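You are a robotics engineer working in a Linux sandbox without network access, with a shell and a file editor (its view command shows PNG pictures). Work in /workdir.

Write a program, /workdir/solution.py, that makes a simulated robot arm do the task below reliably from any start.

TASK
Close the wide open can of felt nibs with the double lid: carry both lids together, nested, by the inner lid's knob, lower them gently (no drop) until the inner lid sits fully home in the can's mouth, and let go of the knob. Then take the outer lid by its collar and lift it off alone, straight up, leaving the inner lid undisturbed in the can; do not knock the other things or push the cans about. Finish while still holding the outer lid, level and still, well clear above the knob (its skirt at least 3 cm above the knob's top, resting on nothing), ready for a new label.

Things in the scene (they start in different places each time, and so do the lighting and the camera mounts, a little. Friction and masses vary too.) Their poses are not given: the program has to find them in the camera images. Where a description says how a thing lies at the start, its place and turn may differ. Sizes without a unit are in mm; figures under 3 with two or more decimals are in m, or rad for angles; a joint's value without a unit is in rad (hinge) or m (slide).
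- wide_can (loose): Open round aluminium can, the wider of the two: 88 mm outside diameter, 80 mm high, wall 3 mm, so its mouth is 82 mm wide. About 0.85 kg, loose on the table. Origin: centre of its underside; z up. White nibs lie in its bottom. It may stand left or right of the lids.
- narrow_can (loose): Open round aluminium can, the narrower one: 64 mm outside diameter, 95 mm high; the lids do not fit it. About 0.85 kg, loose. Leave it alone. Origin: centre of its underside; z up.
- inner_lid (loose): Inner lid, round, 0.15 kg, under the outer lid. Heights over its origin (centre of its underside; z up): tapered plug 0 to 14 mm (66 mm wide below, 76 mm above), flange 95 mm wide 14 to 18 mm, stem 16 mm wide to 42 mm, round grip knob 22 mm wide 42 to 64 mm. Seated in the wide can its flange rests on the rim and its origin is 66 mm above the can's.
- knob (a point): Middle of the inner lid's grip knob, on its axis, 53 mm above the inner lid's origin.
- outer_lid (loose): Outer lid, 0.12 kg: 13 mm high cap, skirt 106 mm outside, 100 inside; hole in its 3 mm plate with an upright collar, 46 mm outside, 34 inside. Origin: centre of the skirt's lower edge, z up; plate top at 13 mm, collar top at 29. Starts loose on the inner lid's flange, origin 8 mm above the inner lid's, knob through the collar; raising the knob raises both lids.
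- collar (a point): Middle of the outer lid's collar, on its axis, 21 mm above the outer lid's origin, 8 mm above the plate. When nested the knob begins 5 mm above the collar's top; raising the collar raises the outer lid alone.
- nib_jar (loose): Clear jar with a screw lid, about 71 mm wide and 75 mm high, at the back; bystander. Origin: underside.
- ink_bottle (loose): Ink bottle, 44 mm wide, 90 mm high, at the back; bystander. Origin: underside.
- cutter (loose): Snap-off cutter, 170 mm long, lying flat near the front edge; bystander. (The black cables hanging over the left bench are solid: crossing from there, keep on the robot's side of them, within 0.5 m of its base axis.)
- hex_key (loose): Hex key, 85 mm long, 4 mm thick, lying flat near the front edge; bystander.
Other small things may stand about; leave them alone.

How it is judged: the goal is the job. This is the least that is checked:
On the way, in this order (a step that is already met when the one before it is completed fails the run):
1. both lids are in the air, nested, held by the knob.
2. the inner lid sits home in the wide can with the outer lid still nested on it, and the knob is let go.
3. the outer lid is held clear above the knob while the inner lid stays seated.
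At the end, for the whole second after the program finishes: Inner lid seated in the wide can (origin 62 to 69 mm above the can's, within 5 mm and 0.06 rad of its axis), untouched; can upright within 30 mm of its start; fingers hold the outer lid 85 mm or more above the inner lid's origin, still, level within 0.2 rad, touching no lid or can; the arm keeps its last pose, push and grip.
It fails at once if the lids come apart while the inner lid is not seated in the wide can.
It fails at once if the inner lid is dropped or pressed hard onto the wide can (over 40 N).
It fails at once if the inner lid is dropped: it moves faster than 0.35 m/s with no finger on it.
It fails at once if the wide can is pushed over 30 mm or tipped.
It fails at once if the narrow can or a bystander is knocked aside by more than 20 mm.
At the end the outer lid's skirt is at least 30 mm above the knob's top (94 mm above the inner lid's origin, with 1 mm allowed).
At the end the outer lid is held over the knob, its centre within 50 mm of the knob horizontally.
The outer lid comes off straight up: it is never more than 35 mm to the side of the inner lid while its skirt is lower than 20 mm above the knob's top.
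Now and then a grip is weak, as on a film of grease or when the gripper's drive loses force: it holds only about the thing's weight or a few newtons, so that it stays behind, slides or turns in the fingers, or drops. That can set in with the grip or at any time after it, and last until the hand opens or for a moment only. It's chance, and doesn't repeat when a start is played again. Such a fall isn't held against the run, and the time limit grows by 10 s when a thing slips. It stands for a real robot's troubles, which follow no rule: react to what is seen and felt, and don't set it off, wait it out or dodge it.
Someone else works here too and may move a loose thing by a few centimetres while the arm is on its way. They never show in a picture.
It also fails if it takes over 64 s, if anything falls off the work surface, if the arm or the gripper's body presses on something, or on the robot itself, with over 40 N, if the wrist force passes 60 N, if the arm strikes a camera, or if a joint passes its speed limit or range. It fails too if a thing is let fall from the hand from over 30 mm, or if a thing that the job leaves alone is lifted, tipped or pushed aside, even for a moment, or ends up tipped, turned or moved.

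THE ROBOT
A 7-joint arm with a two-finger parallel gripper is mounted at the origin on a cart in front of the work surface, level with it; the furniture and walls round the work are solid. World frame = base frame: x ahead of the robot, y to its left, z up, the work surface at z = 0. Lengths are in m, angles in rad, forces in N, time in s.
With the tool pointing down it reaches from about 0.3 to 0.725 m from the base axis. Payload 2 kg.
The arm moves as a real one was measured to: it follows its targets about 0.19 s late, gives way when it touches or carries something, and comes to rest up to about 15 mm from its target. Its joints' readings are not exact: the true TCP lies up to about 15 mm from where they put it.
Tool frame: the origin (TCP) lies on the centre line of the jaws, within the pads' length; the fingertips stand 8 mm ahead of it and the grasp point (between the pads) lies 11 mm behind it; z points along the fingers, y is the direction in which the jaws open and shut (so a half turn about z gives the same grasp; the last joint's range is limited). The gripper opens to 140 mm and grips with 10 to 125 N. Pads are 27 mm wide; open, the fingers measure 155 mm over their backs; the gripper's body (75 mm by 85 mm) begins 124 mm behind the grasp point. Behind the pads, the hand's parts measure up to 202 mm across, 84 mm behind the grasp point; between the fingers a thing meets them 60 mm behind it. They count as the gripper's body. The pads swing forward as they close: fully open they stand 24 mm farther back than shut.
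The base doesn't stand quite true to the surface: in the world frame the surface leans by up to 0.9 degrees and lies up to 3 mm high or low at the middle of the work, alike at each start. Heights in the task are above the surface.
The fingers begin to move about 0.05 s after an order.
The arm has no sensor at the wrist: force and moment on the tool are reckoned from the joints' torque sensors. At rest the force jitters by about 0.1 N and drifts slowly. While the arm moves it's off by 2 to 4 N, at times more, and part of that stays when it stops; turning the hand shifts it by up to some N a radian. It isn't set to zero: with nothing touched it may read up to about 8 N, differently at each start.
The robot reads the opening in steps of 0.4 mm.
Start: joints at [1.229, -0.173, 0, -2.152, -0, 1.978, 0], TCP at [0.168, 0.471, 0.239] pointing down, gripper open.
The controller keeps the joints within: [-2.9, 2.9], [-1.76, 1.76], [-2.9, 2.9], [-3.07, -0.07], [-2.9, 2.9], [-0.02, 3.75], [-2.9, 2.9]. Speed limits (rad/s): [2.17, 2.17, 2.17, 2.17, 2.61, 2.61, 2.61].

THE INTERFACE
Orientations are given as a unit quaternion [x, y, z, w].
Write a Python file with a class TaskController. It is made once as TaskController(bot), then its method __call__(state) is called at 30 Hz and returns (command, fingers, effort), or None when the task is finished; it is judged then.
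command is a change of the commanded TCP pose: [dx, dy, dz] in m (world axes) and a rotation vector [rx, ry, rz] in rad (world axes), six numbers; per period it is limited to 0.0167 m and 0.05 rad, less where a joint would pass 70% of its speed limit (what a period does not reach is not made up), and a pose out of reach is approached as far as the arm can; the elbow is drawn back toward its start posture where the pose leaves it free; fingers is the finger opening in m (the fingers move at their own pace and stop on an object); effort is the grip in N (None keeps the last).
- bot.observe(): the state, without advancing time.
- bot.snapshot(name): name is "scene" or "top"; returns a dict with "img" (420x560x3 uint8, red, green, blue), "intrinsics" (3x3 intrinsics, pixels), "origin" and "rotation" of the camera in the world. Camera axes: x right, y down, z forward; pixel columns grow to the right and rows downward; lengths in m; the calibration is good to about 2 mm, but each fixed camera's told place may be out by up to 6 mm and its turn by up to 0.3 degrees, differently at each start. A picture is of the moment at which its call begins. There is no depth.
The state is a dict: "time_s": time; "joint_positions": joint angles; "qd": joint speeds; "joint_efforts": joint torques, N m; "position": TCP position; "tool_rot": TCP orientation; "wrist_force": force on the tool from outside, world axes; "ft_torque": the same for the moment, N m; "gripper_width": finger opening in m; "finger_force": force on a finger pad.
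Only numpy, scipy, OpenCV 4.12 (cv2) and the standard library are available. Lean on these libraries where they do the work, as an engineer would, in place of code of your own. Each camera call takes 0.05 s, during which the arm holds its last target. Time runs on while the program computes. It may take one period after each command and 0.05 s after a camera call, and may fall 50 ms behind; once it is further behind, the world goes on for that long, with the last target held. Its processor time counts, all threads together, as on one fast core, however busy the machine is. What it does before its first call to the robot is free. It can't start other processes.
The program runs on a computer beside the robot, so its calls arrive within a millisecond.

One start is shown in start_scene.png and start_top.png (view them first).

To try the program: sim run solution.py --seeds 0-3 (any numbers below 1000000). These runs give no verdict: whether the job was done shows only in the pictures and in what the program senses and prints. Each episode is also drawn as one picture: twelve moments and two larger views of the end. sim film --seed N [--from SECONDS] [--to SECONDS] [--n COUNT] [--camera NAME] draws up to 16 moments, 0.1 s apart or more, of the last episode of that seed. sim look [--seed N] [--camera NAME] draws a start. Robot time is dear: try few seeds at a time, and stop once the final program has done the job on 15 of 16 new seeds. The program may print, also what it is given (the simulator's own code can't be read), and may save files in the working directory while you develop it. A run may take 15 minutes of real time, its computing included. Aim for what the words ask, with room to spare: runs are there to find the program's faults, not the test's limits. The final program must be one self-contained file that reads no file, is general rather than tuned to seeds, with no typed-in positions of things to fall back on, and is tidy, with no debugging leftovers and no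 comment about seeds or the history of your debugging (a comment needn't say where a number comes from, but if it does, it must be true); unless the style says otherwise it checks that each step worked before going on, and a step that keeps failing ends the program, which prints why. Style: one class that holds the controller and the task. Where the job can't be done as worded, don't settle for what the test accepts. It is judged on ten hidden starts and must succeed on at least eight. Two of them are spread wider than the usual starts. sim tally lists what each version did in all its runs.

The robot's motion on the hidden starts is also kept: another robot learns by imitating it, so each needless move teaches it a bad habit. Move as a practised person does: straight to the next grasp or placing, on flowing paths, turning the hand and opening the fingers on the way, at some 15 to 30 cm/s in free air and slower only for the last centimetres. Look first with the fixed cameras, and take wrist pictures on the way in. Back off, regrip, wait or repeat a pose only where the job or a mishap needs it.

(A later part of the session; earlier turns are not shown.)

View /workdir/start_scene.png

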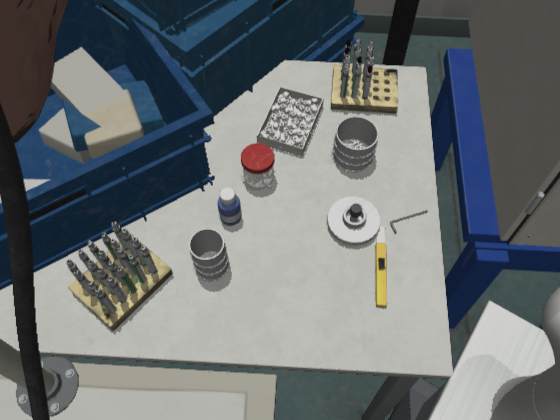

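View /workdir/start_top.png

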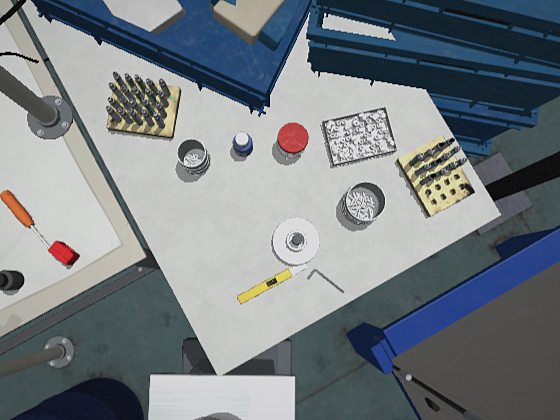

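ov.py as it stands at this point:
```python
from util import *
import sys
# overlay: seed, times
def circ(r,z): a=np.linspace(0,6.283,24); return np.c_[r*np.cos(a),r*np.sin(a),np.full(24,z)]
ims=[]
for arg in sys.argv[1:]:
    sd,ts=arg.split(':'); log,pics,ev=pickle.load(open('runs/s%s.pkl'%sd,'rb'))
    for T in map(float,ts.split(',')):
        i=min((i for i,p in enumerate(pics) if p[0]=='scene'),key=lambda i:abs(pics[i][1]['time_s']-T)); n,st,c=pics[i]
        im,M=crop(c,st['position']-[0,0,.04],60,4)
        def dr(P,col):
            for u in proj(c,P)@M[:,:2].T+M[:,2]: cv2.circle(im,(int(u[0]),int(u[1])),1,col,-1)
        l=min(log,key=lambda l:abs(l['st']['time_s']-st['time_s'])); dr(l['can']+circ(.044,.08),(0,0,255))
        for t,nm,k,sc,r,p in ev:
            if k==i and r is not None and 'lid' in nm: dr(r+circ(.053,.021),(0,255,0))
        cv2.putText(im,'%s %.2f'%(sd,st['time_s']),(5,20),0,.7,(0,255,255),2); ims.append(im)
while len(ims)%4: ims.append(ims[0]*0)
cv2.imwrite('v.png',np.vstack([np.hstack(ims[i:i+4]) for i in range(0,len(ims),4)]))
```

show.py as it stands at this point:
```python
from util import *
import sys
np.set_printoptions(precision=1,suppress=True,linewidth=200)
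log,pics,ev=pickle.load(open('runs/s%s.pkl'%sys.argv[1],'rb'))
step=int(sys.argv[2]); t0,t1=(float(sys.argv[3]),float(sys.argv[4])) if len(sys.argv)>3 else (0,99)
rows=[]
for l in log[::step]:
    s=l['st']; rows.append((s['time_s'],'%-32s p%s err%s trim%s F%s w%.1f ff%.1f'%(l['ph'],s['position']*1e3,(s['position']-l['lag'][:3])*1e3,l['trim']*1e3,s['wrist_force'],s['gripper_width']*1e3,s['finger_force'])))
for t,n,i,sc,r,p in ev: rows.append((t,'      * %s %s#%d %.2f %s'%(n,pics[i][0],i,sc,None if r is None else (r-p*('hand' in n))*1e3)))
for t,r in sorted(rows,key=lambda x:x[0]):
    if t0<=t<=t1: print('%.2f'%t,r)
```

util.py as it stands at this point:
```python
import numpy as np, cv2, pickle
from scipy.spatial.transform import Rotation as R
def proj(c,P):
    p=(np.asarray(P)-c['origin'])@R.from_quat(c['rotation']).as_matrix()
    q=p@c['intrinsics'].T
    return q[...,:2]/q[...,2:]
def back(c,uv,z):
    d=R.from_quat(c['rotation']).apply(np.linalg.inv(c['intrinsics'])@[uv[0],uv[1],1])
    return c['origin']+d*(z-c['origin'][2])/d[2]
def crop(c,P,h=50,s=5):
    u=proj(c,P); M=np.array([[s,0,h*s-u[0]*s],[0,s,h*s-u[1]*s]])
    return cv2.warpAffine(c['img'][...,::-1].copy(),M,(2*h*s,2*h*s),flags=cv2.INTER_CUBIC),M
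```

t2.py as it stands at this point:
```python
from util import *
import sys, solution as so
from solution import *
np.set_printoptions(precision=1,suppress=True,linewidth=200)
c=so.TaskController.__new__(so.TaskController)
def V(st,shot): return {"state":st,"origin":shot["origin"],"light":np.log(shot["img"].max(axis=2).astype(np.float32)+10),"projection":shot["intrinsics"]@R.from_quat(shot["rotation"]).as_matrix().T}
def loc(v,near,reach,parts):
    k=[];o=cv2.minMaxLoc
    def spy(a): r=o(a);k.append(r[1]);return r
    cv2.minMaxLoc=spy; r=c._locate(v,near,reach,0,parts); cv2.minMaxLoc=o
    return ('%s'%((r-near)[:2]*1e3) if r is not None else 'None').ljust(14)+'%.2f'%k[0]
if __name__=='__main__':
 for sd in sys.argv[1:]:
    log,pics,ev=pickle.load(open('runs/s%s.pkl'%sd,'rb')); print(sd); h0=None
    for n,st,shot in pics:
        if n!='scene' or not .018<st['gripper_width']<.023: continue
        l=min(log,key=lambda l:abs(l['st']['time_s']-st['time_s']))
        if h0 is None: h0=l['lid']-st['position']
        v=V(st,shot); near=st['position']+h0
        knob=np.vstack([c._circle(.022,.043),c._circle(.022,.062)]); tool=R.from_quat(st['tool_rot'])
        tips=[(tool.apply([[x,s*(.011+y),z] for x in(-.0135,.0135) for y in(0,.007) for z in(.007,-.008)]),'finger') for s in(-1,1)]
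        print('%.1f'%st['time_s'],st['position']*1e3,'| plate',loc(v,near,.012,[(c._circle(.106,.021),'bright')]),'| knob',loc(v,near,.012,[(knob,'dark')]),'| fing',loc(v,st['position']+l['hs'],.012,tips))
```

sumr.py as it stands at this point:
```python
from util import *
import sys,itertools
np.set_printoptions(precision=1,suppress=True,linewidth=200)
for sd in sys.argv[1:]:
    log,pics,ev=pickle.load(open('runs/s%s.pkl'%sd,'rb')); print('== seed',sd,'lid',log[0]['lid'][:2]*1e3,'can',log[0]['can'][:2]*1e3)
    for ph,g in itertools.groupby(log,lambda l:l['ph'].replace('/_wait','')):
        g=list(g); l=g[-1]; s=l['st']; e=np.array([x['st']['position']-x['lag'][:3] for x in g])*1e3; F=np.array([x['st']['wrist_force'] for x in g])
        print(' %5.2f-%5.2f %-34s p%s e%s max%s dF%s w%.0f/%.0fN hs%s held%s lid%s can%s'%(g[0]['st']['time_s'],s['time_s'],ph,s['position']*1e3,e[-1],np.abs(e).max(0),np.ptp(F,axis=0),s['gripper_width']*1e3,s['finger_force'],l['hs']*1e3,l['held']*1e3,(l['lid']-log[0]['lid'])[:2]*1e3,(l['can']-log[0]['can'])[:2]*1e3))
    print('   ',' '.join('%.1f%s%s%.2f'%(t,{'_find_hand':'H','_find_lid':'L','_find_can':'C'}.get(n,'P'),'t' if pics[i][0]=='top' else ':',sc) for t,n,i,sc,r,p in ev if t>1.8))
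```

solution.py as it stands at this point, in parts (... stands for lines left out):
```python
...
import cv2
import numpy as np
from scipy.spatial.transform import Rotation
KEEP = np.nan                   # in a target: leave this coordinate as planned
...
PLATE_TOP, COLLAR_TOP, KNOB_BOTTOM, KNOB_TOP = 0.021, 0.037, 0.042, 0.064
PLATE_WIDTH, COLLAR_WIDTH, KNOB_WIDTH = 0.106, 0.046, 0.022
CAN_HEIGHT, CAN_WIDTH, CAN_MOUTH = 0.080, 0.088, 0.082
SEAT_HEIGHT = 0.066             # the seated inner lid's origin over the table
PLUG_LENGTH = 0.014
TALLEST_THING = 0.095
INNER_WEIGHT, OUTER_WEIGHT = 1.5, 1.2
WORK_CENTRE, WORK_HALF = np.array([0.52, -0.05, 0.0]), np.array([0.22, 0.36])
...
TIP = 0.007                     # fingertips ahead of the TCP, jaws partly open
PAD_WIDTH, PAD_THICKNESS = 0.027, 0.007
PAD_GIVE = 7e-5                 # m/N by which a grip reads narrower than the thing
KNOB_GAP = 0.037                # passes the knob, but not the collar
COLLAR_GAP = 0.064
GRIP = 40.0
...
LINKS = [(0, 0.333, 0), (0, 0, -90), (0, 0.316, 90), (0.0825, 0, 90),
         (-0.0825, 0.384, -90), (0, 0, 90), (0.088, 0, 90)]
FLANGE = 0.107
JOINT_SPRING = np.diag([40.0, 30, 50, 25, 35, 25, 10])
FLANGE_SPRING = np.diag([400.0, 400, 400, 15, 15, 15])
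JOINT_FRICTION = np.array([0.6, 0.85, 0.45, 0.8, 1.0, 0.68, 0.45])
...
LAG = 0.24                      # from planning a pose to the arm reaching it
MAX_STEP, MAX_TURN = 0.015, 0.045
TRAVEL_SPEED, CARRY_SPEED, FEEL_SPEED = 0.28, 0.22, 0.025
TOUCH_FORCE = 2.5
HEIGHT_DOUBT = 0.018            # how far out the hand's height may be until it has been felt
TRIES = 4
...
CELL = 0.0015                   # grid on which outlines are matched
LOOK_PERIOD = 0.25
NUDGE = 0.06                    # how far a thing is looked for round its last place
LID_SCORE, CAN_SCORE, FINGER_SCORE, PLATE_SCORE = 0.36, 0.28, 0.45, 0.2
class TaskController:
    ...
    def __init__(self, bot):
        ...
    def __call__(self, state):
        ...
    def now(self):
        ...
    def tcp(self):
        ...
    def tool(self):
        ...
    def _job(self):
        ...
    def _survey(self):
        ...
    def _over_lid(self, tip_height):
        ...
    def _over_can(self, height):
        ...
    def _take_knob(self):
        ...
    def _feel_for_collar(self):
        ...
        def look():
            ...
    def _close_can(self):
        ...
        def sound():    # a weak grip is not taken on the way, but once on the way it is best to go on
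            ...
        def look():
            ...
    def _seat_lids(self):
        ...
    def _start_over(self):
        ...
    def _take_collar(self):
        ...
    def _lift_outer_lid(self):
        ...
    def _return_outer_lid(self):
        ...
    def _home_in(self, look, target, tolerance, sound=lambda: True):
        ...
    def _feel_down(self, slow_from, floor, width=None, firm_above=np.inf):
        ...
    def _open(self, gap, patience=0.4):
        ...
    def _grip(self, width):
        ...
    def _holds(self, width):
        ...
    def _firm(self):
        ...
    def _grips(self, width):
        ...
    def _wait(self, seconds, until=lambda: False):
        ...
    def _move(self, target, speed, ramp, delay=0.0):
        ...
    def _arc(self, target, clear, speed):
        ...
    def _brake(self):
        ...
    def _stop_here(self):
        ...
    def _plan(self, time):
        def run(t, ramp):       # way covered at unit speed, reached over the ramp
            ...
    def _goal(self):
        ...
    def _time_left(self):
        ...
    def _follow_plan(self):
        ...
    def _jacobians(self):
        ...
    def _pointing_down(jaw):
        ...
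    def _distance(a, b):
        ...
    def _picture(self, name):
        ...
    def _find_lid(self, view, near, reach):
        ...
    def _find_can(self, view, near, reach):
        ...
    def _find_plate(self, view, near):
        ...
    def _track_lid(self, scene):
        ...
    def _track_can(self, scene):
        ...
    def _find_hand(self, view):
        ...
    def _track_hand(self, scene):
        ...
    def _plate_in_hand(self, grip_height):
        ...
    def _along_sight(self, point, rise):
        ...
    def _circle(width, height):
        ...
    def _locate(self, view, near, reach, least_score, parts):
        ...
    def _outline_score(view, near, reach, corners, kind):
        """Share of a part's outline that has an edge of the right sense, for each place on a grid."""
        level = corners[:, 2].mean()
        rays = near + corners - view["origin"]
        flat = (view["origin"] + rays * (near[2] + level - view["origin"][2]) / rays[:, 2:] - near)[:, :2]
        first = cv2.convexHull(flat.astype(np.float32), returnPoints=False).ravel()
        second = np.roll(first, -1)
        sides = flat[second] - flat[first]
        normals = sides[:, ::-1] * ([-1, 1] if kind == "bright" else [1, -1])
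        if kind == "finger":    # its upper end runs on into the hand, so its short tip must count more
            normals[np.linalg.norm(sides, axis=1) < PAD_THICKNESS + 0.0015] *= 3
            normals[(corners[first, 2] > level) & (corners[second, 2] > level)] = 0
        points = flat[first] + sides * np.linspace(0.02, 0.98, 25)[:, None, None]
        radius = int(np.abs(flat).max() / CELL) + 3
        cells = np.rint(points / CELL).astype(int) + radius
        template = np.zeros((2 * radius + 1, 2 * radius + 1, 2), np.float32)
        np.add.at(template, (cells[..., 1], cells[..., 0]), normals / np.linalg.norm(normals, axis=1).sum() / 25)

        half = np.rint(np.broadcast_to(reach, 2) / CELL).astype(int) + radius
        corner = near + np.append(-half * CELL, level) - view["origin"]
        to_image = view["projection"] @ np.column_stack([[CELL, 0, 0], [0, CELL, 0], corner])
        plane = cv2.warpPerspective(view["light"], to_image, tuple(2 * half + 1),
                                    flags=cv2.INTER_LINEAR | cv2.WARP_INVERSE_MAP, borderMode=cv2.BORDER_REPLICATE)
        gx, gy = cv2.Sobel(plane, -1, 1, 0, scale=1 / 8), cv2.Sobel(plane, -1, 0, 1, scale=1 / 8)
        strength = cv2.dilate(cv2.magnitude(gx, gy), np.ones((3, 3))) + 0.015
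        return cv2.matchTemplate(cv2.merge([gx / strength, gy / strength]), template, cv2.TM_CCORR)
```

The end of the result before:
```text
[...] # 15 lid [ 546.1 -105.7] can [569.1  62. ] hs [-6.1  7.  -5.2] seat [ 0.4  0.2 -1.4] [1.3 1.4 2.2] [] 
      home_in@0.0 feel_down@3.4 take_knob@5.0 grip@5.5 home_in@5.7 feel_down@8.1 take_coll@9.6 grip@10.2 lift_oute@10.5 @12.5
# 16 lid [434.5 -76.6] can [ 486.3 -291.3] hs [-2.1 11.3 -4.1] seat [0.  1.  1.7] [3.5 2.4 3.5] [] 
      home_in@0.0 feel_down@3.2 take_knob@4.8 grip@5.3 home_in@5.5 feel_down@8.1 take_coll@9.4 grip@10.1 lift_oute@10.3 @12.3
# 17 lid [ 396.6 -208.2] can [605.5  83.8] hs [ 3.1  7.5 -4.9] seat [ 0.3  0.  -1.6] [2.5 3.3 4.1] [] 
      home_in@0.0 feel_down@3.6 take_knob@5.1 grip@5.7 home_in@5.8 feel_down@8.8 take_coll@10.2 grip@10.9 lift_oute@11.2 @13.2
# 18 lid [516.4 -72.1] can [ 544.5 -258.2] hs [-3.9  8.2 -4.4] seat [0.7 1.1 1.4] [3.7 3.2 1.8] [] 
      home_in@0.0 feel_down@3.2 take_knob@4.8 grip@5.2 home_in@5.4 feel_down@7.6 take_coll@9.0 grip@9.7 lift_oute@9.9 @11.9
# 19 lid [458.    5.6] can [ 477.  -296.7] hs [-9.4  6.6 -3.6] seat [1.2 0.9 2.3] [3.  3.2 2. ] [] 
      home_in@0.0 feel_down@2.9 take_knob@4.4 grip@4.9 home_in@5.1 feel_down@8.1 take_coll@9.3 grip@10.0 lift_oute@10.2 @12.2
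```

```bash
cd /workdir; python3 ov.py 12:12.2 13:12 14:12 15:12.4 16:12.2 17:13.1 18:11.8 19:12.1; sim tally; ls -t pics | head -3; python3 show.py 18 2 2.7 12 | cut -c1-150
```

View /workdir/v.png

```text
version 1, probe.py: 12 runs, on seeds 0-11; peak wrist force 0 N, highest fall 0 mm, largest shift of a thing to be left alone 0 mm
version 2, probe2.py: 1 runs, on seeds 0; peak wrist force 3 N, highest fall 0 mm, largest shift of a thing to be left alone 0 mm
version 3, dev.py: 1 runs, on seeds 0; peak wrist force 6 N, highest fall 0 mm, largest shift of a thing to be left alone 0 mm
version 4, dev.py: 3 runs, on seeds 5-6,11; peak wrist force 10 N, highest fall 0 mm, largest shift of a thing to be left alone 0 mm
version 5, dev.py: 8 runs, on seeds 12-19; peak wrist force 11 N, highest fall 0 mm, largest shift of a thing to be left alone 0 mm
The program as it stands hasn't run.
film_25_19.png
film_25_18.png
film_25_17.png
2.80 _take_knob/_feel_for_collar/_home_in p[491.9 -32.8 142.2] err[-8.9  9.3  3.7] trim[ 9.6 -1.1 -2. ] F[-2.7 -5.6  1.7] w36.9 ff0.0
2.87 _take_knob/_feel_for_collar/_home_in p[499.7 -44.2 135.7] err[-8.6 10.7  4.6] trim[ 9.8 -3.6 -2.8] F[-3.6 -5.5  1. ] w36.9 ff0.0
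2.93 _take_knob/_feel_for_collar/_home_in p[507.2 -54.1 128.3] err[-7.2 10.9  4.5] trim[ 9.4 -5.6 -3.3] F[-1.6 -5.1  1.8] w36.9 ff0.0
3.00 _take_knob/_feel_for_collar/_home_in p[512.9 -64.2 120.1] err[-5.9  7.9  3.6] trim[ 8.7 -4.8 -3.2] F[-3.  -4.9  2.8] w36.9 ff0.0
3.00       * _find_hand scene#5 0.72 [-5.5 10.7  0. ]
3.00       * _find_lid scene#5 0.51 [516.3 -72.    0. ]
3.12 _take_knob/_feel_for_collar/_home_in p[517.7 -78.7 106. ] err[-4.7  0.4  0.5] trim[ 8.1 -2.1 -2.6] F[-1.2 -6.2  1. ] w36.9 ff0.0
3.18 _take_knob/_feel_for_collar/_home_in p[518.3 -83.1  99.7] err[-4.2 -2.4 -1.2] trim[ 7.8  0.5 -1.6] F[-1.6 -6.1  1. ] w36.9 ff0.0
3.25 _take_knob/_feel_for_collar/_feel_down p[518.3 -84.3  95.1] err[-3.9 -3.1 -2.6] trim[ 5.8  2.6 -0.1] F[-1.6 -7.6  0. ] w36.9 ff0.0
3.32 _take_knob/_feel_for_collar/_feel_down p[518.3 -82.8  92.6] err[-3.7 -1.5 -3.2] trim[3.7 3.1 1.7] F[-0.8 -6.7  1. ] w36.9 ff0.0
3.38 _take_knob/_feel_for_collar/_feel_down p[518.5 -79.8  91.8] err[-3.5  1.7 -3.3] trim[2.9 1.8 2.5] F[-2.1 -6.9  1.8] w36.9 ff0.0
3.45 _take_knob/_feel_for_collar/_feel_down p[519.3 -77.6  91.8] err[-2.6  4.3 -3.2] trim[ 4.  -0.3  2. ] F[-2.2 -7.1  0.5] w36.9 ff0.0
3.52 _take_knob/_feel_for_collar/_feel_down p[520.1 -76.7  91.9] err[-1.8  5.6 -3.1] trim[ 5.  -1.9  0.8] F[-2.1 -6.5  0.3] w36.9 ff0.0
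3.58 _take_knob/_feel_for_collar/_feel_down p[520.  -77.1  91.6] err[-1.8  5.6 -2.7] trim[ 4.6 -2.2 -0.1] F[-3.  -6.6  0.6] w36.9 ff0.0
3.65 _take_knob/_feel_for_collar/_feel_down p[519.9 -78.6  91. ] err[-1.9  4.1 -0.9] trim[ 4.4 -1.7 -1.1] F[-3.  -6.6  1.6] w36.9 ff0.0
3.72 _take_knob/_feel_for_collar/_feel_down p[520.4 -80.7  89.6] err[-1.4  2.   1.8] trim[ 4.  -0.6 -2.6] F[-3.3 -5.4  2.7] w36.9 ff0.0
3.78 _take_knob/_feel_for_collar/_feel_down p[520.6 -82.4  86.9] err[-1.2  0.3  3.6] trim[ 3.7  0.6 -4. ] F[-3.7 -6.5  3.7] w36.9 ff0.0
3.85 _take_knob/_feel_for_collar/_feel_down p[520.4 -82.9  82.5] err[-1.4 -0.2  3.9] trim[ 3.7  1.4 -4.8] F[-2.9 -6.9  3.4] w36.9 ff0.0
3.92 _take_knob/_feel_for_collar/_feel_down p[519.8 -82.4  76.9] err[-2.   0.3  3. ] trim[ 4.1  1.4 -4.8] F[-3.1 -5.3  3. ] w36.9 ff0.0
3.98 _take_knob/_feel_for_collar/_feel_down p[519.2 -81.3  70.8] err[-2.6  1.4  1.6] trim[ 5.6  0.6 -3.9] F[-2.7 -6.4  0.8] w36.9 ff0.0
4.05 _take_knob/_feel_for_collar/_feel_down p[518.7 -80.2  65.2] err[-3.1  2.5  0.2] trim[ 7.  -0.5 -2.8] F[-2.3 -5.7  0.8] w36.9 ff0.0
4.12 _take_knob/_feel_for_collar/_feel_down p[518.7 -79.7  60.8] err[-3.1  3.  -0.9] trim[ 7.8 -1.3 -1.8] F[-3.  -5.9  0.8] w36.9 ff0.0
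4.18 _take_knob/_feel_for_collar/_feel_down p[519.  -79.6  57.8] err[-2.8  3.  -1.8] trim[ 7.9 -1.7 -1.1] F[-2.3 -5.8  0.8] w36.9 ff0.0
4.25 _take_knob/_feel_for_collar/_feel_down p[519.1 -80.   55.7] err[-2.7  2.6 -2.2] trim[ 7.9 -1.8 -0.6] F[-3.6 -6.8  1.4] w36.9 ff0.0
4.32 _take_knob/_feel_for_collar/_feel_down p[519.2 -80.6  54.5] err[-2.6  2.1 -1.8] trim[ 7.9 -1.6 -0.5] F[-4.2 -6.1  1.8] w36.9 ff0.0
4.38 _take_knob/_feel_for_collar/_feel_down p[519.3 -81.1  53.7] err[-2.5  1.6 -0.9] trim[ 7.9 -1.3 -0.8] F[-3.7 -6.   1.7] w36.9 ff0.0
4.45 _take_knob/_feel_for_collar/_feel_down p[519.5 -81.5  53.1] err[-2.3  1.2  0.2] trim[ 7.8 -0.9 -1.4] F[-3.5 -5.4  1.5] w36.9 ff0.0
4.52 _take_knob/_feel_for_collar/_feel_down p[519.9 -81.6  52.4] err[-1.9  1.1  1.2] trim[ 7.4 -0.7 -2. ] F[-3.7 -5.4  1.3] w36.9 ff0.0
4.58 _take_knob/_feel_for_collar/_feel_down p[520.4 -81.5  51.3] err[-1.4  1.2  1.8] trim[ 6.9 -0.5 -2.7] F[-3.5 -5.7  1.1] w36.9 ff0.0
4.65 _take_knob/_feel_for_collar/_feel_down p[520.8 -81.2  49.8] err[-1.   1.4  1.9] trim[ 6.3 -0.5 -3.1] F[-2.9 -5.3  0.9] w36.9 ff0.0
4.72 _take_knob/_feel_for_collar/_feel_down p[521.3 -81.   48.4] err[-0.5  1.7  2.1] trim[ 5.7 -0.6 -3.5] F[-8.1 -6.2 14.6] w36.9 ff7.8
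4.78 _take_knob/_wait                 p[522.1 -80.8  48.4] err[0.3 1.9 0. ] trim[ 3.3 -1.3 -2.2] F[-6.5 -6.9  9.8] w36.9 ff4.6
4.78       * _find_hand scene#6 0.66 [-3.9  8.2 -4.4]
4.78       * _find_lid scene#6 0.40 [516.8 -72.2   0. ]
4.90 _take_knob/_wait                 p[522.7 -80.9  48.4] err[ 0.9  1.8 -0. ] trim[ 1.1 -2.1 -0.3] F[-7.1 -6.  11.9] w36.9 ff5.8
4.97 _take_knob/_wait                 p[522.9 -80.9  48.7] err[1.1 1.8 0.3] trim[-1.6 -2.6  1.3] F[-4.4 -6.8  1.8] w36.9 ff0.7
5.03 _take_knob/_wait                 p[522.9 -80.9  48.7] err[1.1 1.8 0.3] trim[-3.9 -2.2  2.1] F[-4.5 -6.9  1.1] w36.9 ff0.8
5.10 _take_knob/_wait                 p[523.  -80.9  49. ] err[ 1.2  1.7 -0.3] trim[-3.6 -2.2  2.1] F[-4.9 -7.6 -0.6] w36.9 ff0.0
5.17 _take_knob/_wait                 p[522.7 -80.8  49.2] err[ 1.4  0.9 -2.4] trim[-3.6 -2.1  3. ] F[-4.1 -8.2  0.2] w36.9 ff0.0
5.23 _take_knob/_grip/_wait           p[522.5 -80.3  49.5] err[ 1.7  0.1 -2.9] trim[-4.2 -1.6  3.9] F[-3.2 -8.5 -0.3] w36.9 ff0.0
5.30 _take_knob/_grip/_wait           p[522.4 -79.7  49.8] err[ 1.7  0.7 -2.6] trim[-4.4 -1.5  4.1] F[-2.7 -9.  -0.2] w34.7 ff0.0
5.37 _take_knob/_grip/_wait           p[521.9 -79.3  50.3] err[ 1.2  1.1 -2.1] trim[-3.9 -1.7  4. ] F[-0.6 -8.4  1.7] w19.7 ff38.4
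5.43 _close_can/_home_in              p[521.3 -78.8  50.7] err[ 0.6  1.6 -1.7] trim[-2.  -1.9  5.5] F[-0.8 -9.  -3.3] w19.7 ff40.6
5.50 _close_can/_home_in              p[520.7 -78.6  50.4] err[-0.   1.8 -2. ] trim[ 0.1 -2.3  7.5] F[-1.3 -9.  -2. ] w19.7 ff40.8
5.57 _close_can/_home_in              p[520.7 -78.6  50.4] err[ 0.   1.8 -1.9] trim[ 0.8 -2.6  8.3] F[-1.1 -9.  -2.7] w19.7 ff40.8
5.63 _close_can/_home_in              p[520.7 -78.7  50.5] err[ 0.   1.6 -1.9] trim[ 0.5 -3.   9.2] F[-1.7 -8.6 -3.8] w19.7 ff40.8
5.70 _close_can/_home_in              p[520.7 -79.   50.7] err[ 0.   1.4 -1.7] trim[ 0.5 -3.4  9.8] F[-1.5 -8.5 -4.2] w19.7 ff40.7
5.77 _close_can/_home_in              p[520.4 -79.4  51.4] err[-0.3  1.  -1.6] trim[ 0.9 -3.5 10.2] F[-1.6 -7.6 -5.3] w19.7 ff40.7
5.83 _close_can/_home_in              p[519.4 -79.7  53.5] err[-1.3  0.6 -1.9] trim[ 1.5 -3.4 10.5] F[-3.  -6.3 -5.7] w19.7 ff40.7
5.90 _close_can/_home_in              p[518.7 -79.8  57.8] err[-2.1  0.5 -2.3] trim[ 2.1 -3.4 10.8] F[-4.1 -7.1 -5.6] w19.7 ff40.7
5.97 _close_can/_home_in              p[518.8 -79.6  65. ] err[-1.9  0.8 -2.6] trim[ 2.3 -3.6 11.1] F[-4.7 -5.7 -5.5] w19.7 ff40.7
6.03 _close_can/_home_in              p[519.7 -79.1  74.7] err[-1.   1.2 -2.5] trim[ 2.1 -4.  11.3] F[-2.  -7.1 -5. ] w19.7 ff40.7
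6.10 _close_can/_home_in              p[521.1 -78.6  86.6] err[ 0.4  1.8 -2.1] trim[ 1.4 -4.5 11.4] F[-3.2 -5.9 -5.5] w19.7 ff40.7
6.17 _close_can/_home_in              p[522.3 -78.2  99.8] err[ 1.6  2.1 -0.9] trim[ 0.6 -5.1 11.1] F[-2.5 -6.3 -6.3] w19.7 ff40.7
6.20       * _find_hand scene#7 0.58 [-4.5  8.2 -4.4]
6.20       * _find_can scene#7 0.08 None
6.25       * _find_can top#8 0.39 [ 546.7 -252.9    0. ]
6.33 _close_can/_home_in              p[523.2 -79.  132.2] err[2.5 1.5 1.6] trim[-0.5 -6.   9.9] F[-2.2 -5.3 -2.3] w19.7 ff40.7
6.40 _close_can/_home_in              p[523.  -80.  141.3] err[2.1 1.4 0.1] trim[-0.9 -6.2  9.8] F[-1.7 -4.4 -3.7] w19.7 ff40.7
6.47 _close_can/_home_in              p[521.8 -82.8 148.9] err[ 0.5  1.1 -0.9] trim[ 0.7 -5.2  8.9] F[-2.5 -4.2 -4. ] w19.7 ff40.7
6.53 _close_can/_home_in              p[521.4 -88.1 155.2] err[-0.6  0.4 -0.6] trim[ 2.6 -3.3  7.8] F[-2.5 -3.5 -3. ] w19.7 ff40.7
6.57       * _find_hand scene#9 0.54 [-4.2  9.8 -4.4]
6.57       * _find_can scene#9 0.12 None
6.62       * _find_can top#10 0.40 [ 546.7 -252.9    0. ]
6.70 _close_can/_home_in              p[ 522.4 -110.9  163.4] err[-2.7 -0.6  2.7] trim[ 4.6 -1.6  6.1] F[-2.4 -5.  -0.9] w19.7 ff40.7
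6.77 _close_can/_home_in              p[ 522.4 -120.   164.2] err[-4.5  2.8  3.4] trim[ 6.1 -2.   5.1] F[-2.9 -4.  -2.4] w19.7 ff40.7
6.83 _close_can/_home_in              p[ 523.  -130.4  164.2] err[-5.9  6.1  3.4] trim[ 7.1 -3.6  4.6] F[-3.  -0.  -3.5] w19.7 ff40.7
6.90 _close_can/_home_in              p[ 525.2 -145.1  163.8] err[-5.9  6.   3.1] trim[ 7.6 -4.4  4.5] F[-3.  -2.2 -2.9] w19.7 ff40.7
6.93       * _find_hand scene#11 0.57 [-3.7 11.3 -4.4]
6.93       * _find_can scene#11 0.26 None
6.98       * _find_can top#12 0.24 None
7.07 _close_can/_home_in              p[ 531.6 -190.9  161.7] err[-5.  -2.8  1. ] trim[ 7.6 -1.7  5.1] F[-3.1 -5.9 -3.1] w19.7 ff40.7
7.13 _close_can/_home_in              p[ 533.2 -205.   160.3] err[-5.7 -2.  -0.4] trim[ 7.9 -0.6  5.8] F[-2.6 -3.9 -1.4] w19.7 ff40.7
7.20 _close_can/_home_in              p[ 534.9 -216.5  159.4] err[-6.1  1.2 -1.3] trim[ 8.3 -1.3  6.5] F[-3.5 -3.1 -2.3] w19.7 ff40.7
7.27 _close_can/_home_in              p[ 537.5 -228.8  159.4] err[-5.5  2.2 -1.3] trim[ 8.4 -2.2  6.9] F[-3.8 -5.5 -2.1] w19.7 ff40.7
7.30       * _find_hand scene#13 0.55 [-2.3 11.7 -4.4]
7.30       * _find_can scene#13 0.13 None
7.35       * _find_can top#14 0.09 None
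7.43 _close_can/_home_in              p[ 542.9 -256.8  159.1] err[-3.5 -0.5 -0.3] trim[10.9 -3.2  6. ] F[-2.7 -5.5 -3.2] w19.7 ff40.7
7.50 _close_can/_home_in              p[ 544.  -263.5  157.9] err[-3.1 -0.9  0.6] trim[12.  -3.1  5.3] F[-1.7 -5.1 -2.9] w19.7 ff40.7
7.57 _close_can/_home_in              p[ 544.5 -267.3  155.4] err[-3.  -0.9  1.1] trim[11.3 -2.2  4.1] F[-1.4 -5.1 -3.8] w19.7 ff40.7
7.63 _close_can/_seat_lids/_feel_down p[ 544.4 -269.   152. ] err[-3.3 -0.8  0.7] trim[10.7 -1.8  3.6] F[-2.5 -4.9 -0.9] w19.7 ff40.7
7.70 _close_can/_seat_lids/_feel_down p[ 544.7 -269.1  148.4] err[-3.1 -0.5  0. ] trim[10.4 -2.   4. ] F[-3.6 -6.3 -1.2] w19.7 ff40.7
7.77 _close_can/_seat_lids/_feel_down p[ 545.4 -268.4  145.4] err[-2.   0.2 -0.7] trim[ 9.1 -2.2  5.4] F[-2.1 -7.  -1.6] w19.7 ff40.7
7.83 _close_can/_seat_lids/_feel_down p[ 546.3 -267.4  143.5] err[-0.7  1.4 -1.5] trim[ 8.1 -2.8  5.8] F[-2.6 -6.8 -1.4] w19.7 ff40.7
7.90 _close_can/_seat_lids/_feel_down p[ 546.7 -266.4  142.5] err[ 0.2  2.5 -2.2] trim[ 7.6 -3.4  5.4] F[-2.9 -6.1 -0.9] w19.7 ff40.7
7.97 _close_can/_seat_lids/_feel_down p[ 547.  -266.   142.1] err[ 0.6  2.9 -1.9] trim[ 7.3 -3.9  5.1] F[-3.4 -6.6 -0.2] w19.7 ff40.7
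8.03 _close_can/_seat_lids/_feel_down p[ 547.3 -266.3  141.2] err[ 0.9  2.6 -0.4] trim[ 6.9 -4.3  4.6] F[-4.2 -5.8 -0.2] w19.7 ff40.7
8.10 _close_can/_seat_lids/_feel_down p[ 547.  -267.1  139.6] err[0.6 1.8 1.4] trim[ 6.6 -4.3  3.8] F[-3.6 -5.1 -0.2] w19.7 ff40.7
8.17 _close_can/_seat_lids/_feel_down p[ 546.5 -267.8  137.3] err[0.1 1.1 2.2] trim[ 6.7 -4.2  3. ] F[-2.3 -4.6 -0.8] w19.7 ff40.7
8.23 _close_can/_seat_lids/_feel_down p[ 545.9 -268.3  134.6] err[-0.5  0.6  1.6] trim[ 7.  -4.   2.8] F[-2.7 -4.2 -0.4] w19.7 ff40.7
8.30 _close_can/_seat_lids/_feel_down p[ 545.6 -268.4  131.8] err[-0.8  0.5  0.5] trim[ 7.3 -4.1  3.2] F[-1.8 -5.  -0.4] w19.7 ff40.7
8.37 _close_can/_seat_lids/_feel_down p[ 545.5 -268.1  129.2] err[-0.9  0.8 -0.6] trim[ 7.6 -4.5  3.9] F[-2.  -5.4 -1. ] w19.7 ff40.7
8.43 _close_can/_seat_lids/_feel_down p[ 545.7 -267.5  126.8] err[-0.7  1.4 -1.2] trim[ 7.5 -5.1  4.6] F[-0.5 -6.1 -1.5] w19.7 ff40.7
8.50 _close_can/_seat_lids/_feel_down p[ 546.2 -266.9  125. ] err[-0.2  2.  -1.4] trim[ 7.2 -5.7  5. ] F[-1.1 -5.  -0.9] w19.7 ff40.7
8.57 _close_can/_seat_lids/_feel_down p[ 546.8 -266.4  123.7] err[ 0.4  2.5 -1. ] trim[ 6.6 -6.3  5.1] F[-2.  -5.6 -0.1] w19.7 ff40.7
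8.63 _close_can/_seat_lids/_feel_down p[ 547.2 -266.2  122.6] err[ 0.8  2.7 -0.4] trim[ 5.9 -6.7  4.9] F[-2.4 -5.3 -0.7] w19.7 ff40.7
8.70 _close_can/_seat_lids/_feel_down p[ 547.4 -266.4  121.6] err[1.  2.5 0.2] trim[ 5.4 -6.9  4.5] F[-2.7 -5.3 -0.3] w19.7 ff40.7
8.77 _close_can/_seat_lids/_feel_down p[ 547.2 -266.9  120.4] err[0.8 2.  0.7] trim[ 5.3 -6.9  4.1] F[-1.7 -5.9 -0.5] w19.7 ff40.7
8.83 _close_can/_seat_lids/_feel_down p[ 546.8 -267.4  118.9] err[0.4 1.5 0.9] trim[ 5.4 -6.8  3.8] F[-0.8 -6.  -1. ] w19.7 ff40.7
8.90 _close_can/_seat_lids/_feel_down p[ 546.9 -267.5  118. ] err[0.5 1.4 1.7] trim[ 5.5 -6.8  3.4] F[-2.2 -5.9  4.4] w19.7 ff41.2
8.97 _close_can/_seat_lids/_feel_down p[ 547.1 -267.8  118.1] err[0.7 1.1 3.4] trim[ 5.5 -6.5  2.5] F[-2.7 -6.1  4.6] w19.7 ff41.3
9.03 _take_collar/_open/_wait         p[ 547.3 -267.8  118. ] err[ 0.9  1.1 -0. ] trim[ 2.6 -5.7  1.6] F[-2.9 -5.5  5.5] w19.7 ff41.4
9.10 _take_collar/_wait               p[ 547.7 -267.9  117.7] err[ 1.2  1.  -0.3] trim[ 1.  -5.3  1.5] F[-1.1 -7.5  0.6] w29.5 ff0.0
9.17 _take_collar/_wait               p[ 547.5 -268.   117.5] err[ 1.1  0.9 -0.5] trim[ 0.3 -5.   1.6] F[-1.1 -6.9  2. ] w46.0 ff0.0
9.23 _take_collar/_wait               p[ 547.3 -268.2  117.5] err[ 0.9  0.7 -0.6] trim[ 0.7 -4.9  1.4] F[-1.1 -6.6  2.4] w62.1 ff0.0
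9.30 _take_collar/_wait               p[ 547.2 -268.3  117.4] err[ 0.8  0.6 -0.7] trim[ 2.3 -5.   0.1] F[-1.2 -6.4  2.3] w63.9 ff0.0
9.37 _take_collar/_wait               p[ 547.  -268.2  117.2] err[ 0.6  0.7 -0.7] trim[ 3.4 -4.6 -0.8] F[-1.2 -6.9  2.7] w63.9 ff0.0
9.43 _take_collar/_wait               p[ 546.7 -267.7  116.3] err[ 0.1  1.2 -0. ] trim[ 4.1 -4.5 -1.3] F[-1.6 -6.9  2.6] w63.9 ff0.0
9.50 _take_collar/_wait               p[ 546.7 -267.3  114.3] err[-0.2  1.6  1.5] trim[ 4.4 -5.1 -2. ] F[-1.7 -6.9  3.6] w63.9 ff0.0
9.57 _take_collar/_wait               p[ 546.9 -267.   111.3] err[-0.4  1.9  2.8] trim[ 4.8 -6.2 -2.6] F[-1.9 -7.3  2.2] w63.9 ff0.0
9.63 _take_collar/_wait               p[ 547.  -266.9  108. ] err[-0.6  1.9  2.9] trim[ 5.2 -7.1 -2.7] F[-3.2 -5.4  2.7] w63.9 ff0.0
9.70 _take_collar/_grip/_wait         p[ 547.2 -266.9  105.3] err[-0.5  1.8  1.5] trim[ 4.9 -7.4 -2.1] F[-2.6 -5.   3. ] w63.9 ff0.0
9.77 _take_collar/_grip/_wait         p[ 547.3 -267.2  103.3] err[-0.4  1.6 -0.4] trim[ 3.9 -7.2 -0.5] F[-3.2 -5.1  2.7] w54.1 ff0.0
9.83 _take_collar/_grip/_wait         p[ 548.  -267.6  103.4] err[ 0.3  1.1 -0.3] trim[ 2.6 -6.6  0.7] F[-1.4 -5.8  2.8] w42.8 ff40.5
9.90 _lift_outer_lid/_wait            p[ 548.3 -268.   103.9] err[0.6 0.7 0.1] trim[ 2.1 -6.   1.7] F[-4.4 -5.4 -0.1] w42.8 ff40.5
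9.90       * _find_hand scene#15 0.63 [-1.   9.4 -5.7]
9.90       * _find_plate scene#15 0.06 None
10.02 _lift_outer_lid/_wait            p[ 547.9 -268.5  103.4] err[ 0.2  0.3 -0.3] trim[ 2.2 -5.6  2.8] F[-3.1 -5.5  0.9] w42.8 ff40.5
10.08 _lift_outer_lid/_wait            p[ 547.8 -268.5  103.4] err[ 0.1  0.2 -0.3] trim[ 1.8 -5.1  3.7] F[-3.2 -5.5  1. ] w42.8 ff40.5
10.15 _lift_outer_lid/_wait            p[ 547.8 -268.5  103.4] err[ 0.1  0.3 -0.3] trim[ 0.6 -4.6  4.9] F[-3.  -5.3  1. ] w42.8 ff40.5
10.22 _lift_outer_lid/_wait            p[ 547.9 -268.3  103.3] err[ 0.2  0.5 -0.7] trim[ 0.2 -4.7  5.9] F[-3.  -5.5  1. ] w42.8 ff40.5
10.28 _lift_outer_lid/_wait            p[ 548.1 -268.2  103.6] err[ 0.4  0.6 -1.6] trim[ 0.1 -5.1  6.7] F[-3.5 -5.6  0.6] w42.8 ff40.5
10.35 _lift_outer_lid/_wait            p[ 548.2 -268.2  105. ] err[ 0.5  0.6 -2.7] trim[-0.1 -5.3  7.5] F[-2.9 -5.1 -0.7] w42.8 ff40.5
10.42 _lift_outer_lid/_wait            p[ 548.3 -268.2  107.8] err[ 0.6  0.5 -3.5] trim[-0.1 -5.4  8.2] F[-3.  -4.8 -2.5] w42.8 ff40.5
10.48 _lift_outer_lid/_wait            p[ 548.4 -268.4  112. ] err[ 0.7  0.3 -3.3] trim[-0.2 -5.3  8.5] F[-2.6 -4.5 -3.3] w42.8 ff40.5
10.55 _lift_outer_lid/_wait            p[ 548.7 -268.6  117. ] err[ 1.   0.1 -2.3] trim[-0.4 -5.1  8.4] F[-2.  -3.4 -3.9] w42.8 ff40.5
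10.62 _lift_outer_lid/_wait            p[ 548.9 -268.8  122.5] err[ 1.2 -0.1 -0.9] trim[-0.6 -4.9  7.8] F[-2.  -4.8 -2. ] w42.8 ff40.5
10.68 _lift_outer_lid/_wait            p[ 549.  -268.9  127.7] err[ 1.3 -0.1  0.4] trim[-0.8 -4.7  7.1] F[-1.4 -4.2 -2.3] w42.8 ff40.5
10.75 _lift_outer_lid/_wait            p[ 548.9 -268.9  132.6] err[ 1.2 -0.1  1.3] trim[-0.8 -4.8  6.5] F[-1.9 -4.6 -3.4] w42.8 ff40.5
10.82 _lift_outer_lid/_wait            p[ 548.7 -268.7  137.2] err[1.  0.1 1.7] trim[-0.8 -4.9  6.1] F[-2.  -4.7 -2.9] w42.8 ff40.5
10.88 _lift_outer_lid/_wait            p[ 548.3 -268.5  141.9] err[0.6 0.2 1.4] trim[-0.7 -5.1  6. ] F[-1.9 -4.4 -0.8] w42.8 ff40.5
10.95 _lift_outer_lid/_wait            p[ 548.1 -268.4  147.3] err[0.4 0.4 0.7] trim[-0.7 -5.3  6.2] F[-2.2 -5.4 -2.1] w42.8 ff40.5
11.02 _lift_outer_lid/_wait            p[ 548.1 -268.3  153.6] err[ 0.4  0.5 -0.1] trim[-0.6 -5.4  6.5] F[-2.2 -6.3 -3.1] w42.8 ff40.5
11.08 _lift_outer_lid/_wait            p[ 548.1 -268.4  161.3] err[ 0.4  0.4 -0.5] trim[-0.7 -5.5  6.8] F[-0.9 -6.8 -2.4] w42.8 ff40.5
11.15 _lift_outer_lid/_wait            p[ 548.3 -268.5  170.2] err[ 0.6  0.3 -0.6] trim[-0.8 -5.4  7. ] F[-3.3 -6.4 -3.6] w42.8 ff40.5
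11.22 _lift_outer_lid/_wait            p[ 548.5 -268.5  179.8] err[ 0.8  0.3 -0.4] trim[-0.9 -5.3  7. ] F[-2.3 -6.1 -2.5] w42.8 ff40.5
11.28 _lift_outer_lid/_wait            p[ 548.7 -268.5  189.6] err[1.  0.2 0.2] trim[-1.  -5.1  6.8] F[-1.9 -6.4 -2.5] w42.8 ff40.5
11.35 _lift_outer_lid/_wait            p[ 548.8 -268.5  198.5] err[1.1 0.3 0.7] trim[-1.1 -4.9  6.5] F[-2.7 -5.8 -3.2] w42.8 ff40.5
11.42 _lift_outer_lid/_wait            p[ 548.8 -268.4  205.7] err[1.1 0.4 1.2] trim[-1.2 -4.8  5.8] F[-2.6 -5.7 -2.4] w42.8 ff40.5
11.48 _lift_outer_lid/_wait            p[ 548.7 -268.3  210.5] err[1.  0.5 1.6] trim[-0.3 -5.2  3.9] F[-3.  -4.6 -1.3] w42.8 ff40.5
11.55 _lift_outer_lid/_wait            p[ 548.5 -268.2  212.7] err[0.8 0.5 1.6] trim[ 0.9 -5.9  2.5] F[-3.  -6.4 -2.4] w42.8 ff40.5
11.62 _lift_outer_lid/_wait            p[ 548.5 -268.3  213. ] err[0.8 0.5 1.3] trim[ 1.2 -6.1  2.2] F[-3.5 -6.5 -2.9] w42.8 ff40.5
11.68 _lift_outer_lid/_wait            p[ 548.4 -268.3  212.9] err[0.7 0.4 1.1] trim[ 1.3 -6.2  2.2] F[-3.1 -6.5 -2.2] w42.8 ff40.5
11.75 _lift_outer_lid/_wait            p[ 548.4 -268.4  212.9] err[0.7 0.4 1.1] trim[ 1.3 -6.2  2.1] F[-3.  -6.5 -2.5] w42.8 ff40.5
11.75       * _find_hand scene#16 0.64 [-0.6  9.2 -5.7]
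11.75       * _find_plate scene#16 0.06 None
11.87 _lift_outer_lid/_wait            p[ 548.3 -268.5  212.8] err[0.6 0.3 1.1] trim[ 1.4 -6.2  2.1] F[-3.  -6.4 -2.3] w42.8 ff40.5
```

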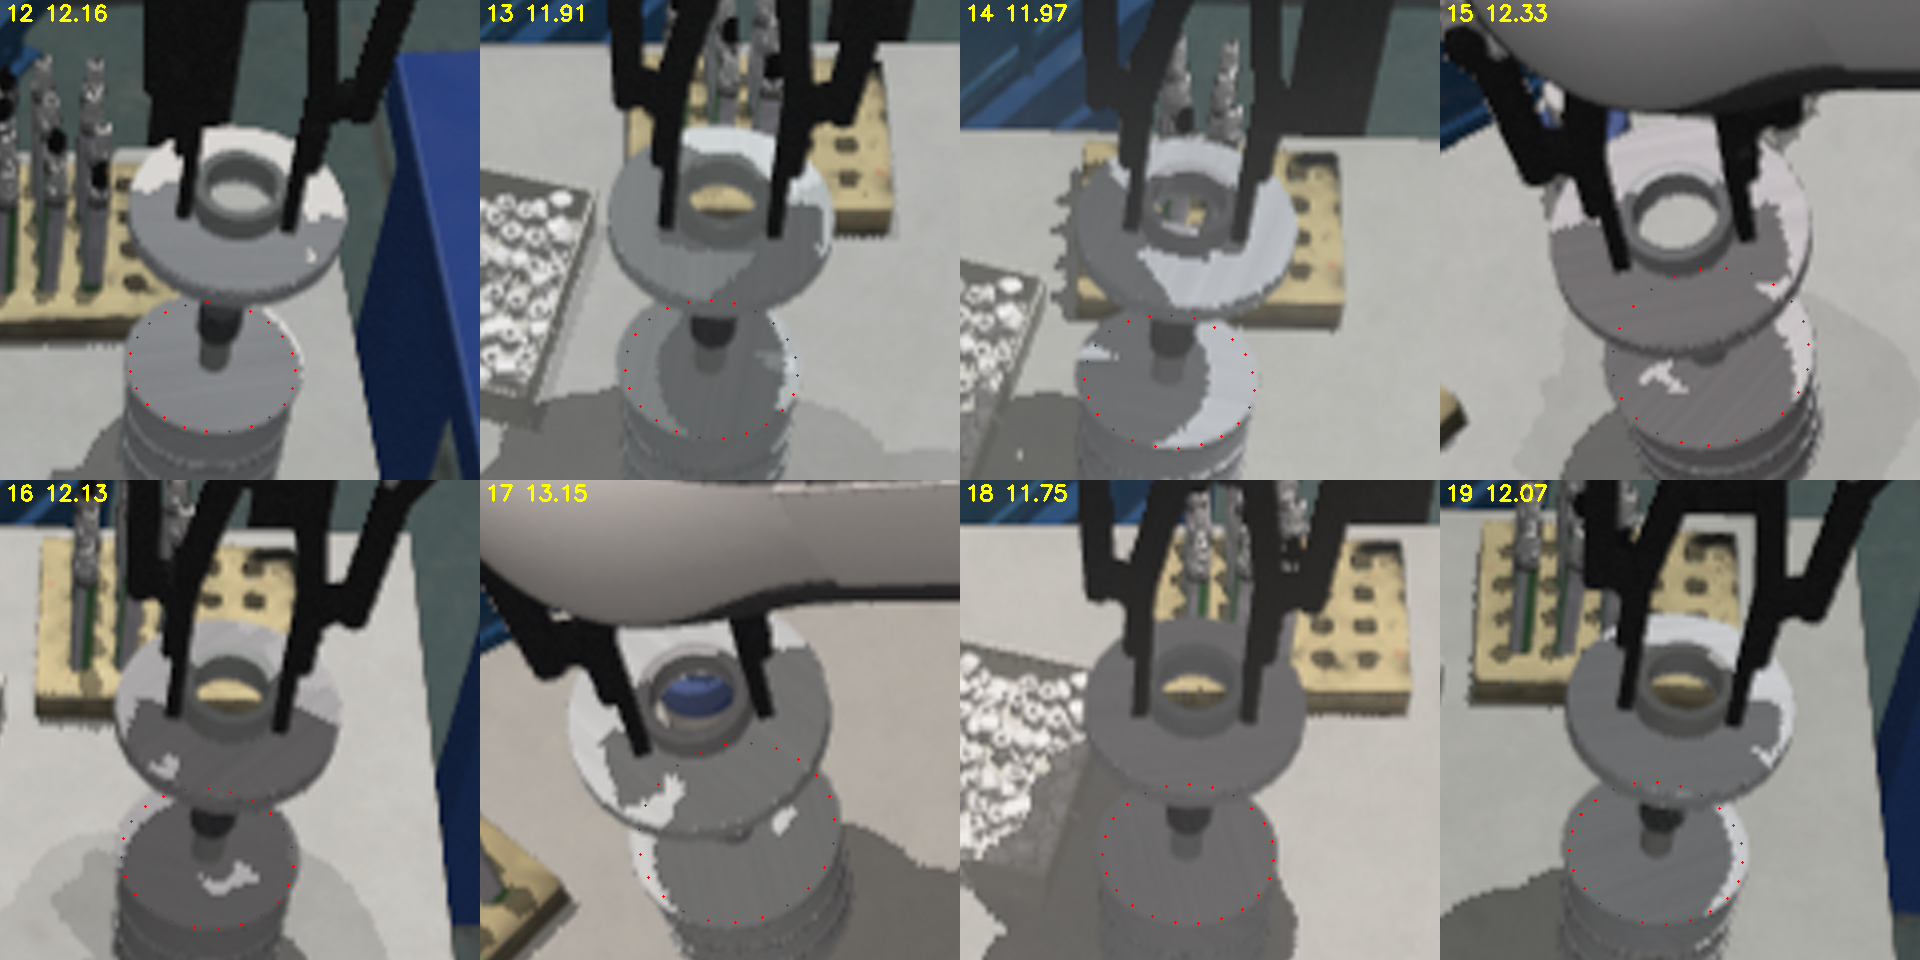

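```bash
cd /workdir; cat > dif.py <<'E'
from util import *
import sys
ims=[]
for sd in sys.argv[1:]:
    log,pics,ev=pickle.load(open('runs/s%s.pkl'%sd,'rb'))
    a=pics[1][2]['img'].mean(2);b=pics[-1][2]['img'].mean(2)
    im=np.dstack([a,b,b]).astype(np.uint8)[70:340,90:500].copy(); cv2.putText(im,sd,(5,20),0,.7,(0,0,255),2); ims.append(im)
while len(ims)%4: ims.append(ims[0]*0)
cv2.imwrite('v.png',np.vstack([np.hstack(ims[i:i+4]) for i in range(0,len(ims),4)]))
E
python3 dif.py 0 5 6 11 12 13 14 15 16 17 18 19
python3 - <<'E'
s=open('solution.py').read()
def rep(a,b):
    global s
    assert s.count(a)==1,(s.count(a),a)
    s=s.replace(a,b)
rep('''        points = flat[first] + sides''','''        weight = np.linalg.norm(normals, axis=1)
        if kind == "either":    # an edge and its reverse have the same doubled angle
            normals = np.column_stack([normals[:, 0] ** 2 - normals[:, 1] ** 2, 2 * normals.prod(axis=1)]) / weight[:, None]
        points = flat[first] + sides''')
rep('normals / np.linalg.norm(normals, axis=1).sum() / 25','normals / weight.sum() / len(points)')
rep('''        return cv2.matchTemplate(cv2.merge([gx / strength, gy / strength]), template, cv2.TM_CCORR)''','''        if kind == "either":
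            gx, gy = np.array([gx * gx - gy * gy, 2 * gx * gy]) / (cv2.magnitude(gx, gy) + 1e-6)
        return cv2.matchTemplate(cv2.merge([gx / strength, gy / strength]), template, cv2.TM_CCORR)''')
open('solution.py','w').write(s)
E
cat > t3.py <<'E'
from t2 import *
C=c._circle
sil=np.vstack([C(.106,.021),C(.106,.008)])
A=[(C(.106,.021),'bright')]; B=[(C(.106,.021),'either'),(sil,'either')]
knob=np.vstack([C(.022,.043),C(.022,.062)])
for sd in sys.argv[1:]:
    log,pics,ev=pickle.load(open('runs/s%s.pkl'%sd,'rb')); sc=[p for p in pics if p[0]=='scene']
    col=[p for p in sc if .04<p[1]['gripper_width']<.05]; lid=log[-1]['lid']; row=[]
    for n,st,shot in col[:2]:
        v=V(st,shot); near=lid+[0,0,st['position'][2]-col[0][1]['position'][2]]; row+=[loc(v,near,.012,A),loc(v,near,.012,B),'|']
    row+=['flange',loc(v,lid,.012,[(C(.095,.018),'either')])]
    n,st,shot=[p for p in sc if .03<p[1]['gripper_width']<.04][-1]; v=V(st,shot); L=log[0]['lid']
    row+=['| touch',loc(v,L,.06,A+[(knob,'dark')]),loc(v,L,.06,B+[(knob,'dark')]*2), 'noise',loc(v,L+[0,.0,0]+(log[0]['can']-L),.05,B+[(knob,'dark')]*2)[-4:]]
    print(sd,*row)
E
python3 t3.py 12 13 14 15 16 17 18 19
```

View /workdir/v.png

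```text
12 [ 1.5 -3. ]   0.43 [ 1.3 -2.8]   0.38 | [ 2.1 -3.2]   0.54 [ 2.5 -4.5]   0.48 | flange [ 0.3 -0.1]   0.46 | touch [0.5 0.2]     0.55 [0.4 0.1]     0.55 noise 0.19
13 [ 3.2 -1.8]   0.16 [ 3.8 -2.1]   0.32 | [ 3.5 -1.9]   0.20 [ 4.7 -2.1]   0.37 | flange [1.5 1. ]     0.32 | touch [0.2 0.3]     0.54 [0.3 0.1]     0.53 noise 0.18
14 [ 2.7 -1. ]   0.24 [ 2. -1.]     0.28 | [ 3.  -2.1]   0.41 [ 4.4 -2.7]   0.27 | flange [2.  0.6]     0.43 | touch [ 0.6 -0.1]   0.48 [ 0.4 -0. ]   0.48 noise 0.16
15 [1.7 0.3]     0.18 [1.3 0.1]     0.31 | [1.9 0.9]     0.29 [1.5 0.8]     0.39 | flange [1.  0.4]     0.33 | touch [0.4 0. ]     0.54 [0.3 0.1]     0.54 noise 0.22
16 [7.1 6. ]     0.03 [ 2.5 -1.1]   0.31 | [ 7.1 10.4]   0.09 [ 2.7 -2.4]   0.35 | flange [1.2 0.2]     0.39 | touch [ 0.5 -0.6]   0.34 [ 0.4 -0.2]   0.37 noise 0.21
17 [ 0.8 -0.9]   0.17 [ 0.1 -0.2]   0.22 | [1.3 0.2]     0.16 [1.2 0. ]     0.39 | flange [0.1 0.8]     0.32 | touch [0.6 0.2]     0.54 [0.5 0.2]     0.53 noise 0.21
18 [5.8 6.7]     0.06 [ 2.6 -0.6]   0.36 | [-9.8  2.8]   0.05 [ 2.9 -0.3]   0.29 | flange [1.2 1.3]     0.37 | touch [ 0.5 -0.1]   0.40 [ 0.3 -0.2]   0.40 noise 0.16
19 [ 2.6 -1.6]   0.25 [ 2.7 -1.4]   0.38 | [ 3.2 -0.6]   0.30 [ 3.6 -0.9]   0.36 | flange [1.4 0.1]     0.45 | touch [  6.4 -49.7] 0.23 [  5.3 -49.5] 0.20 noise 0.15
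```

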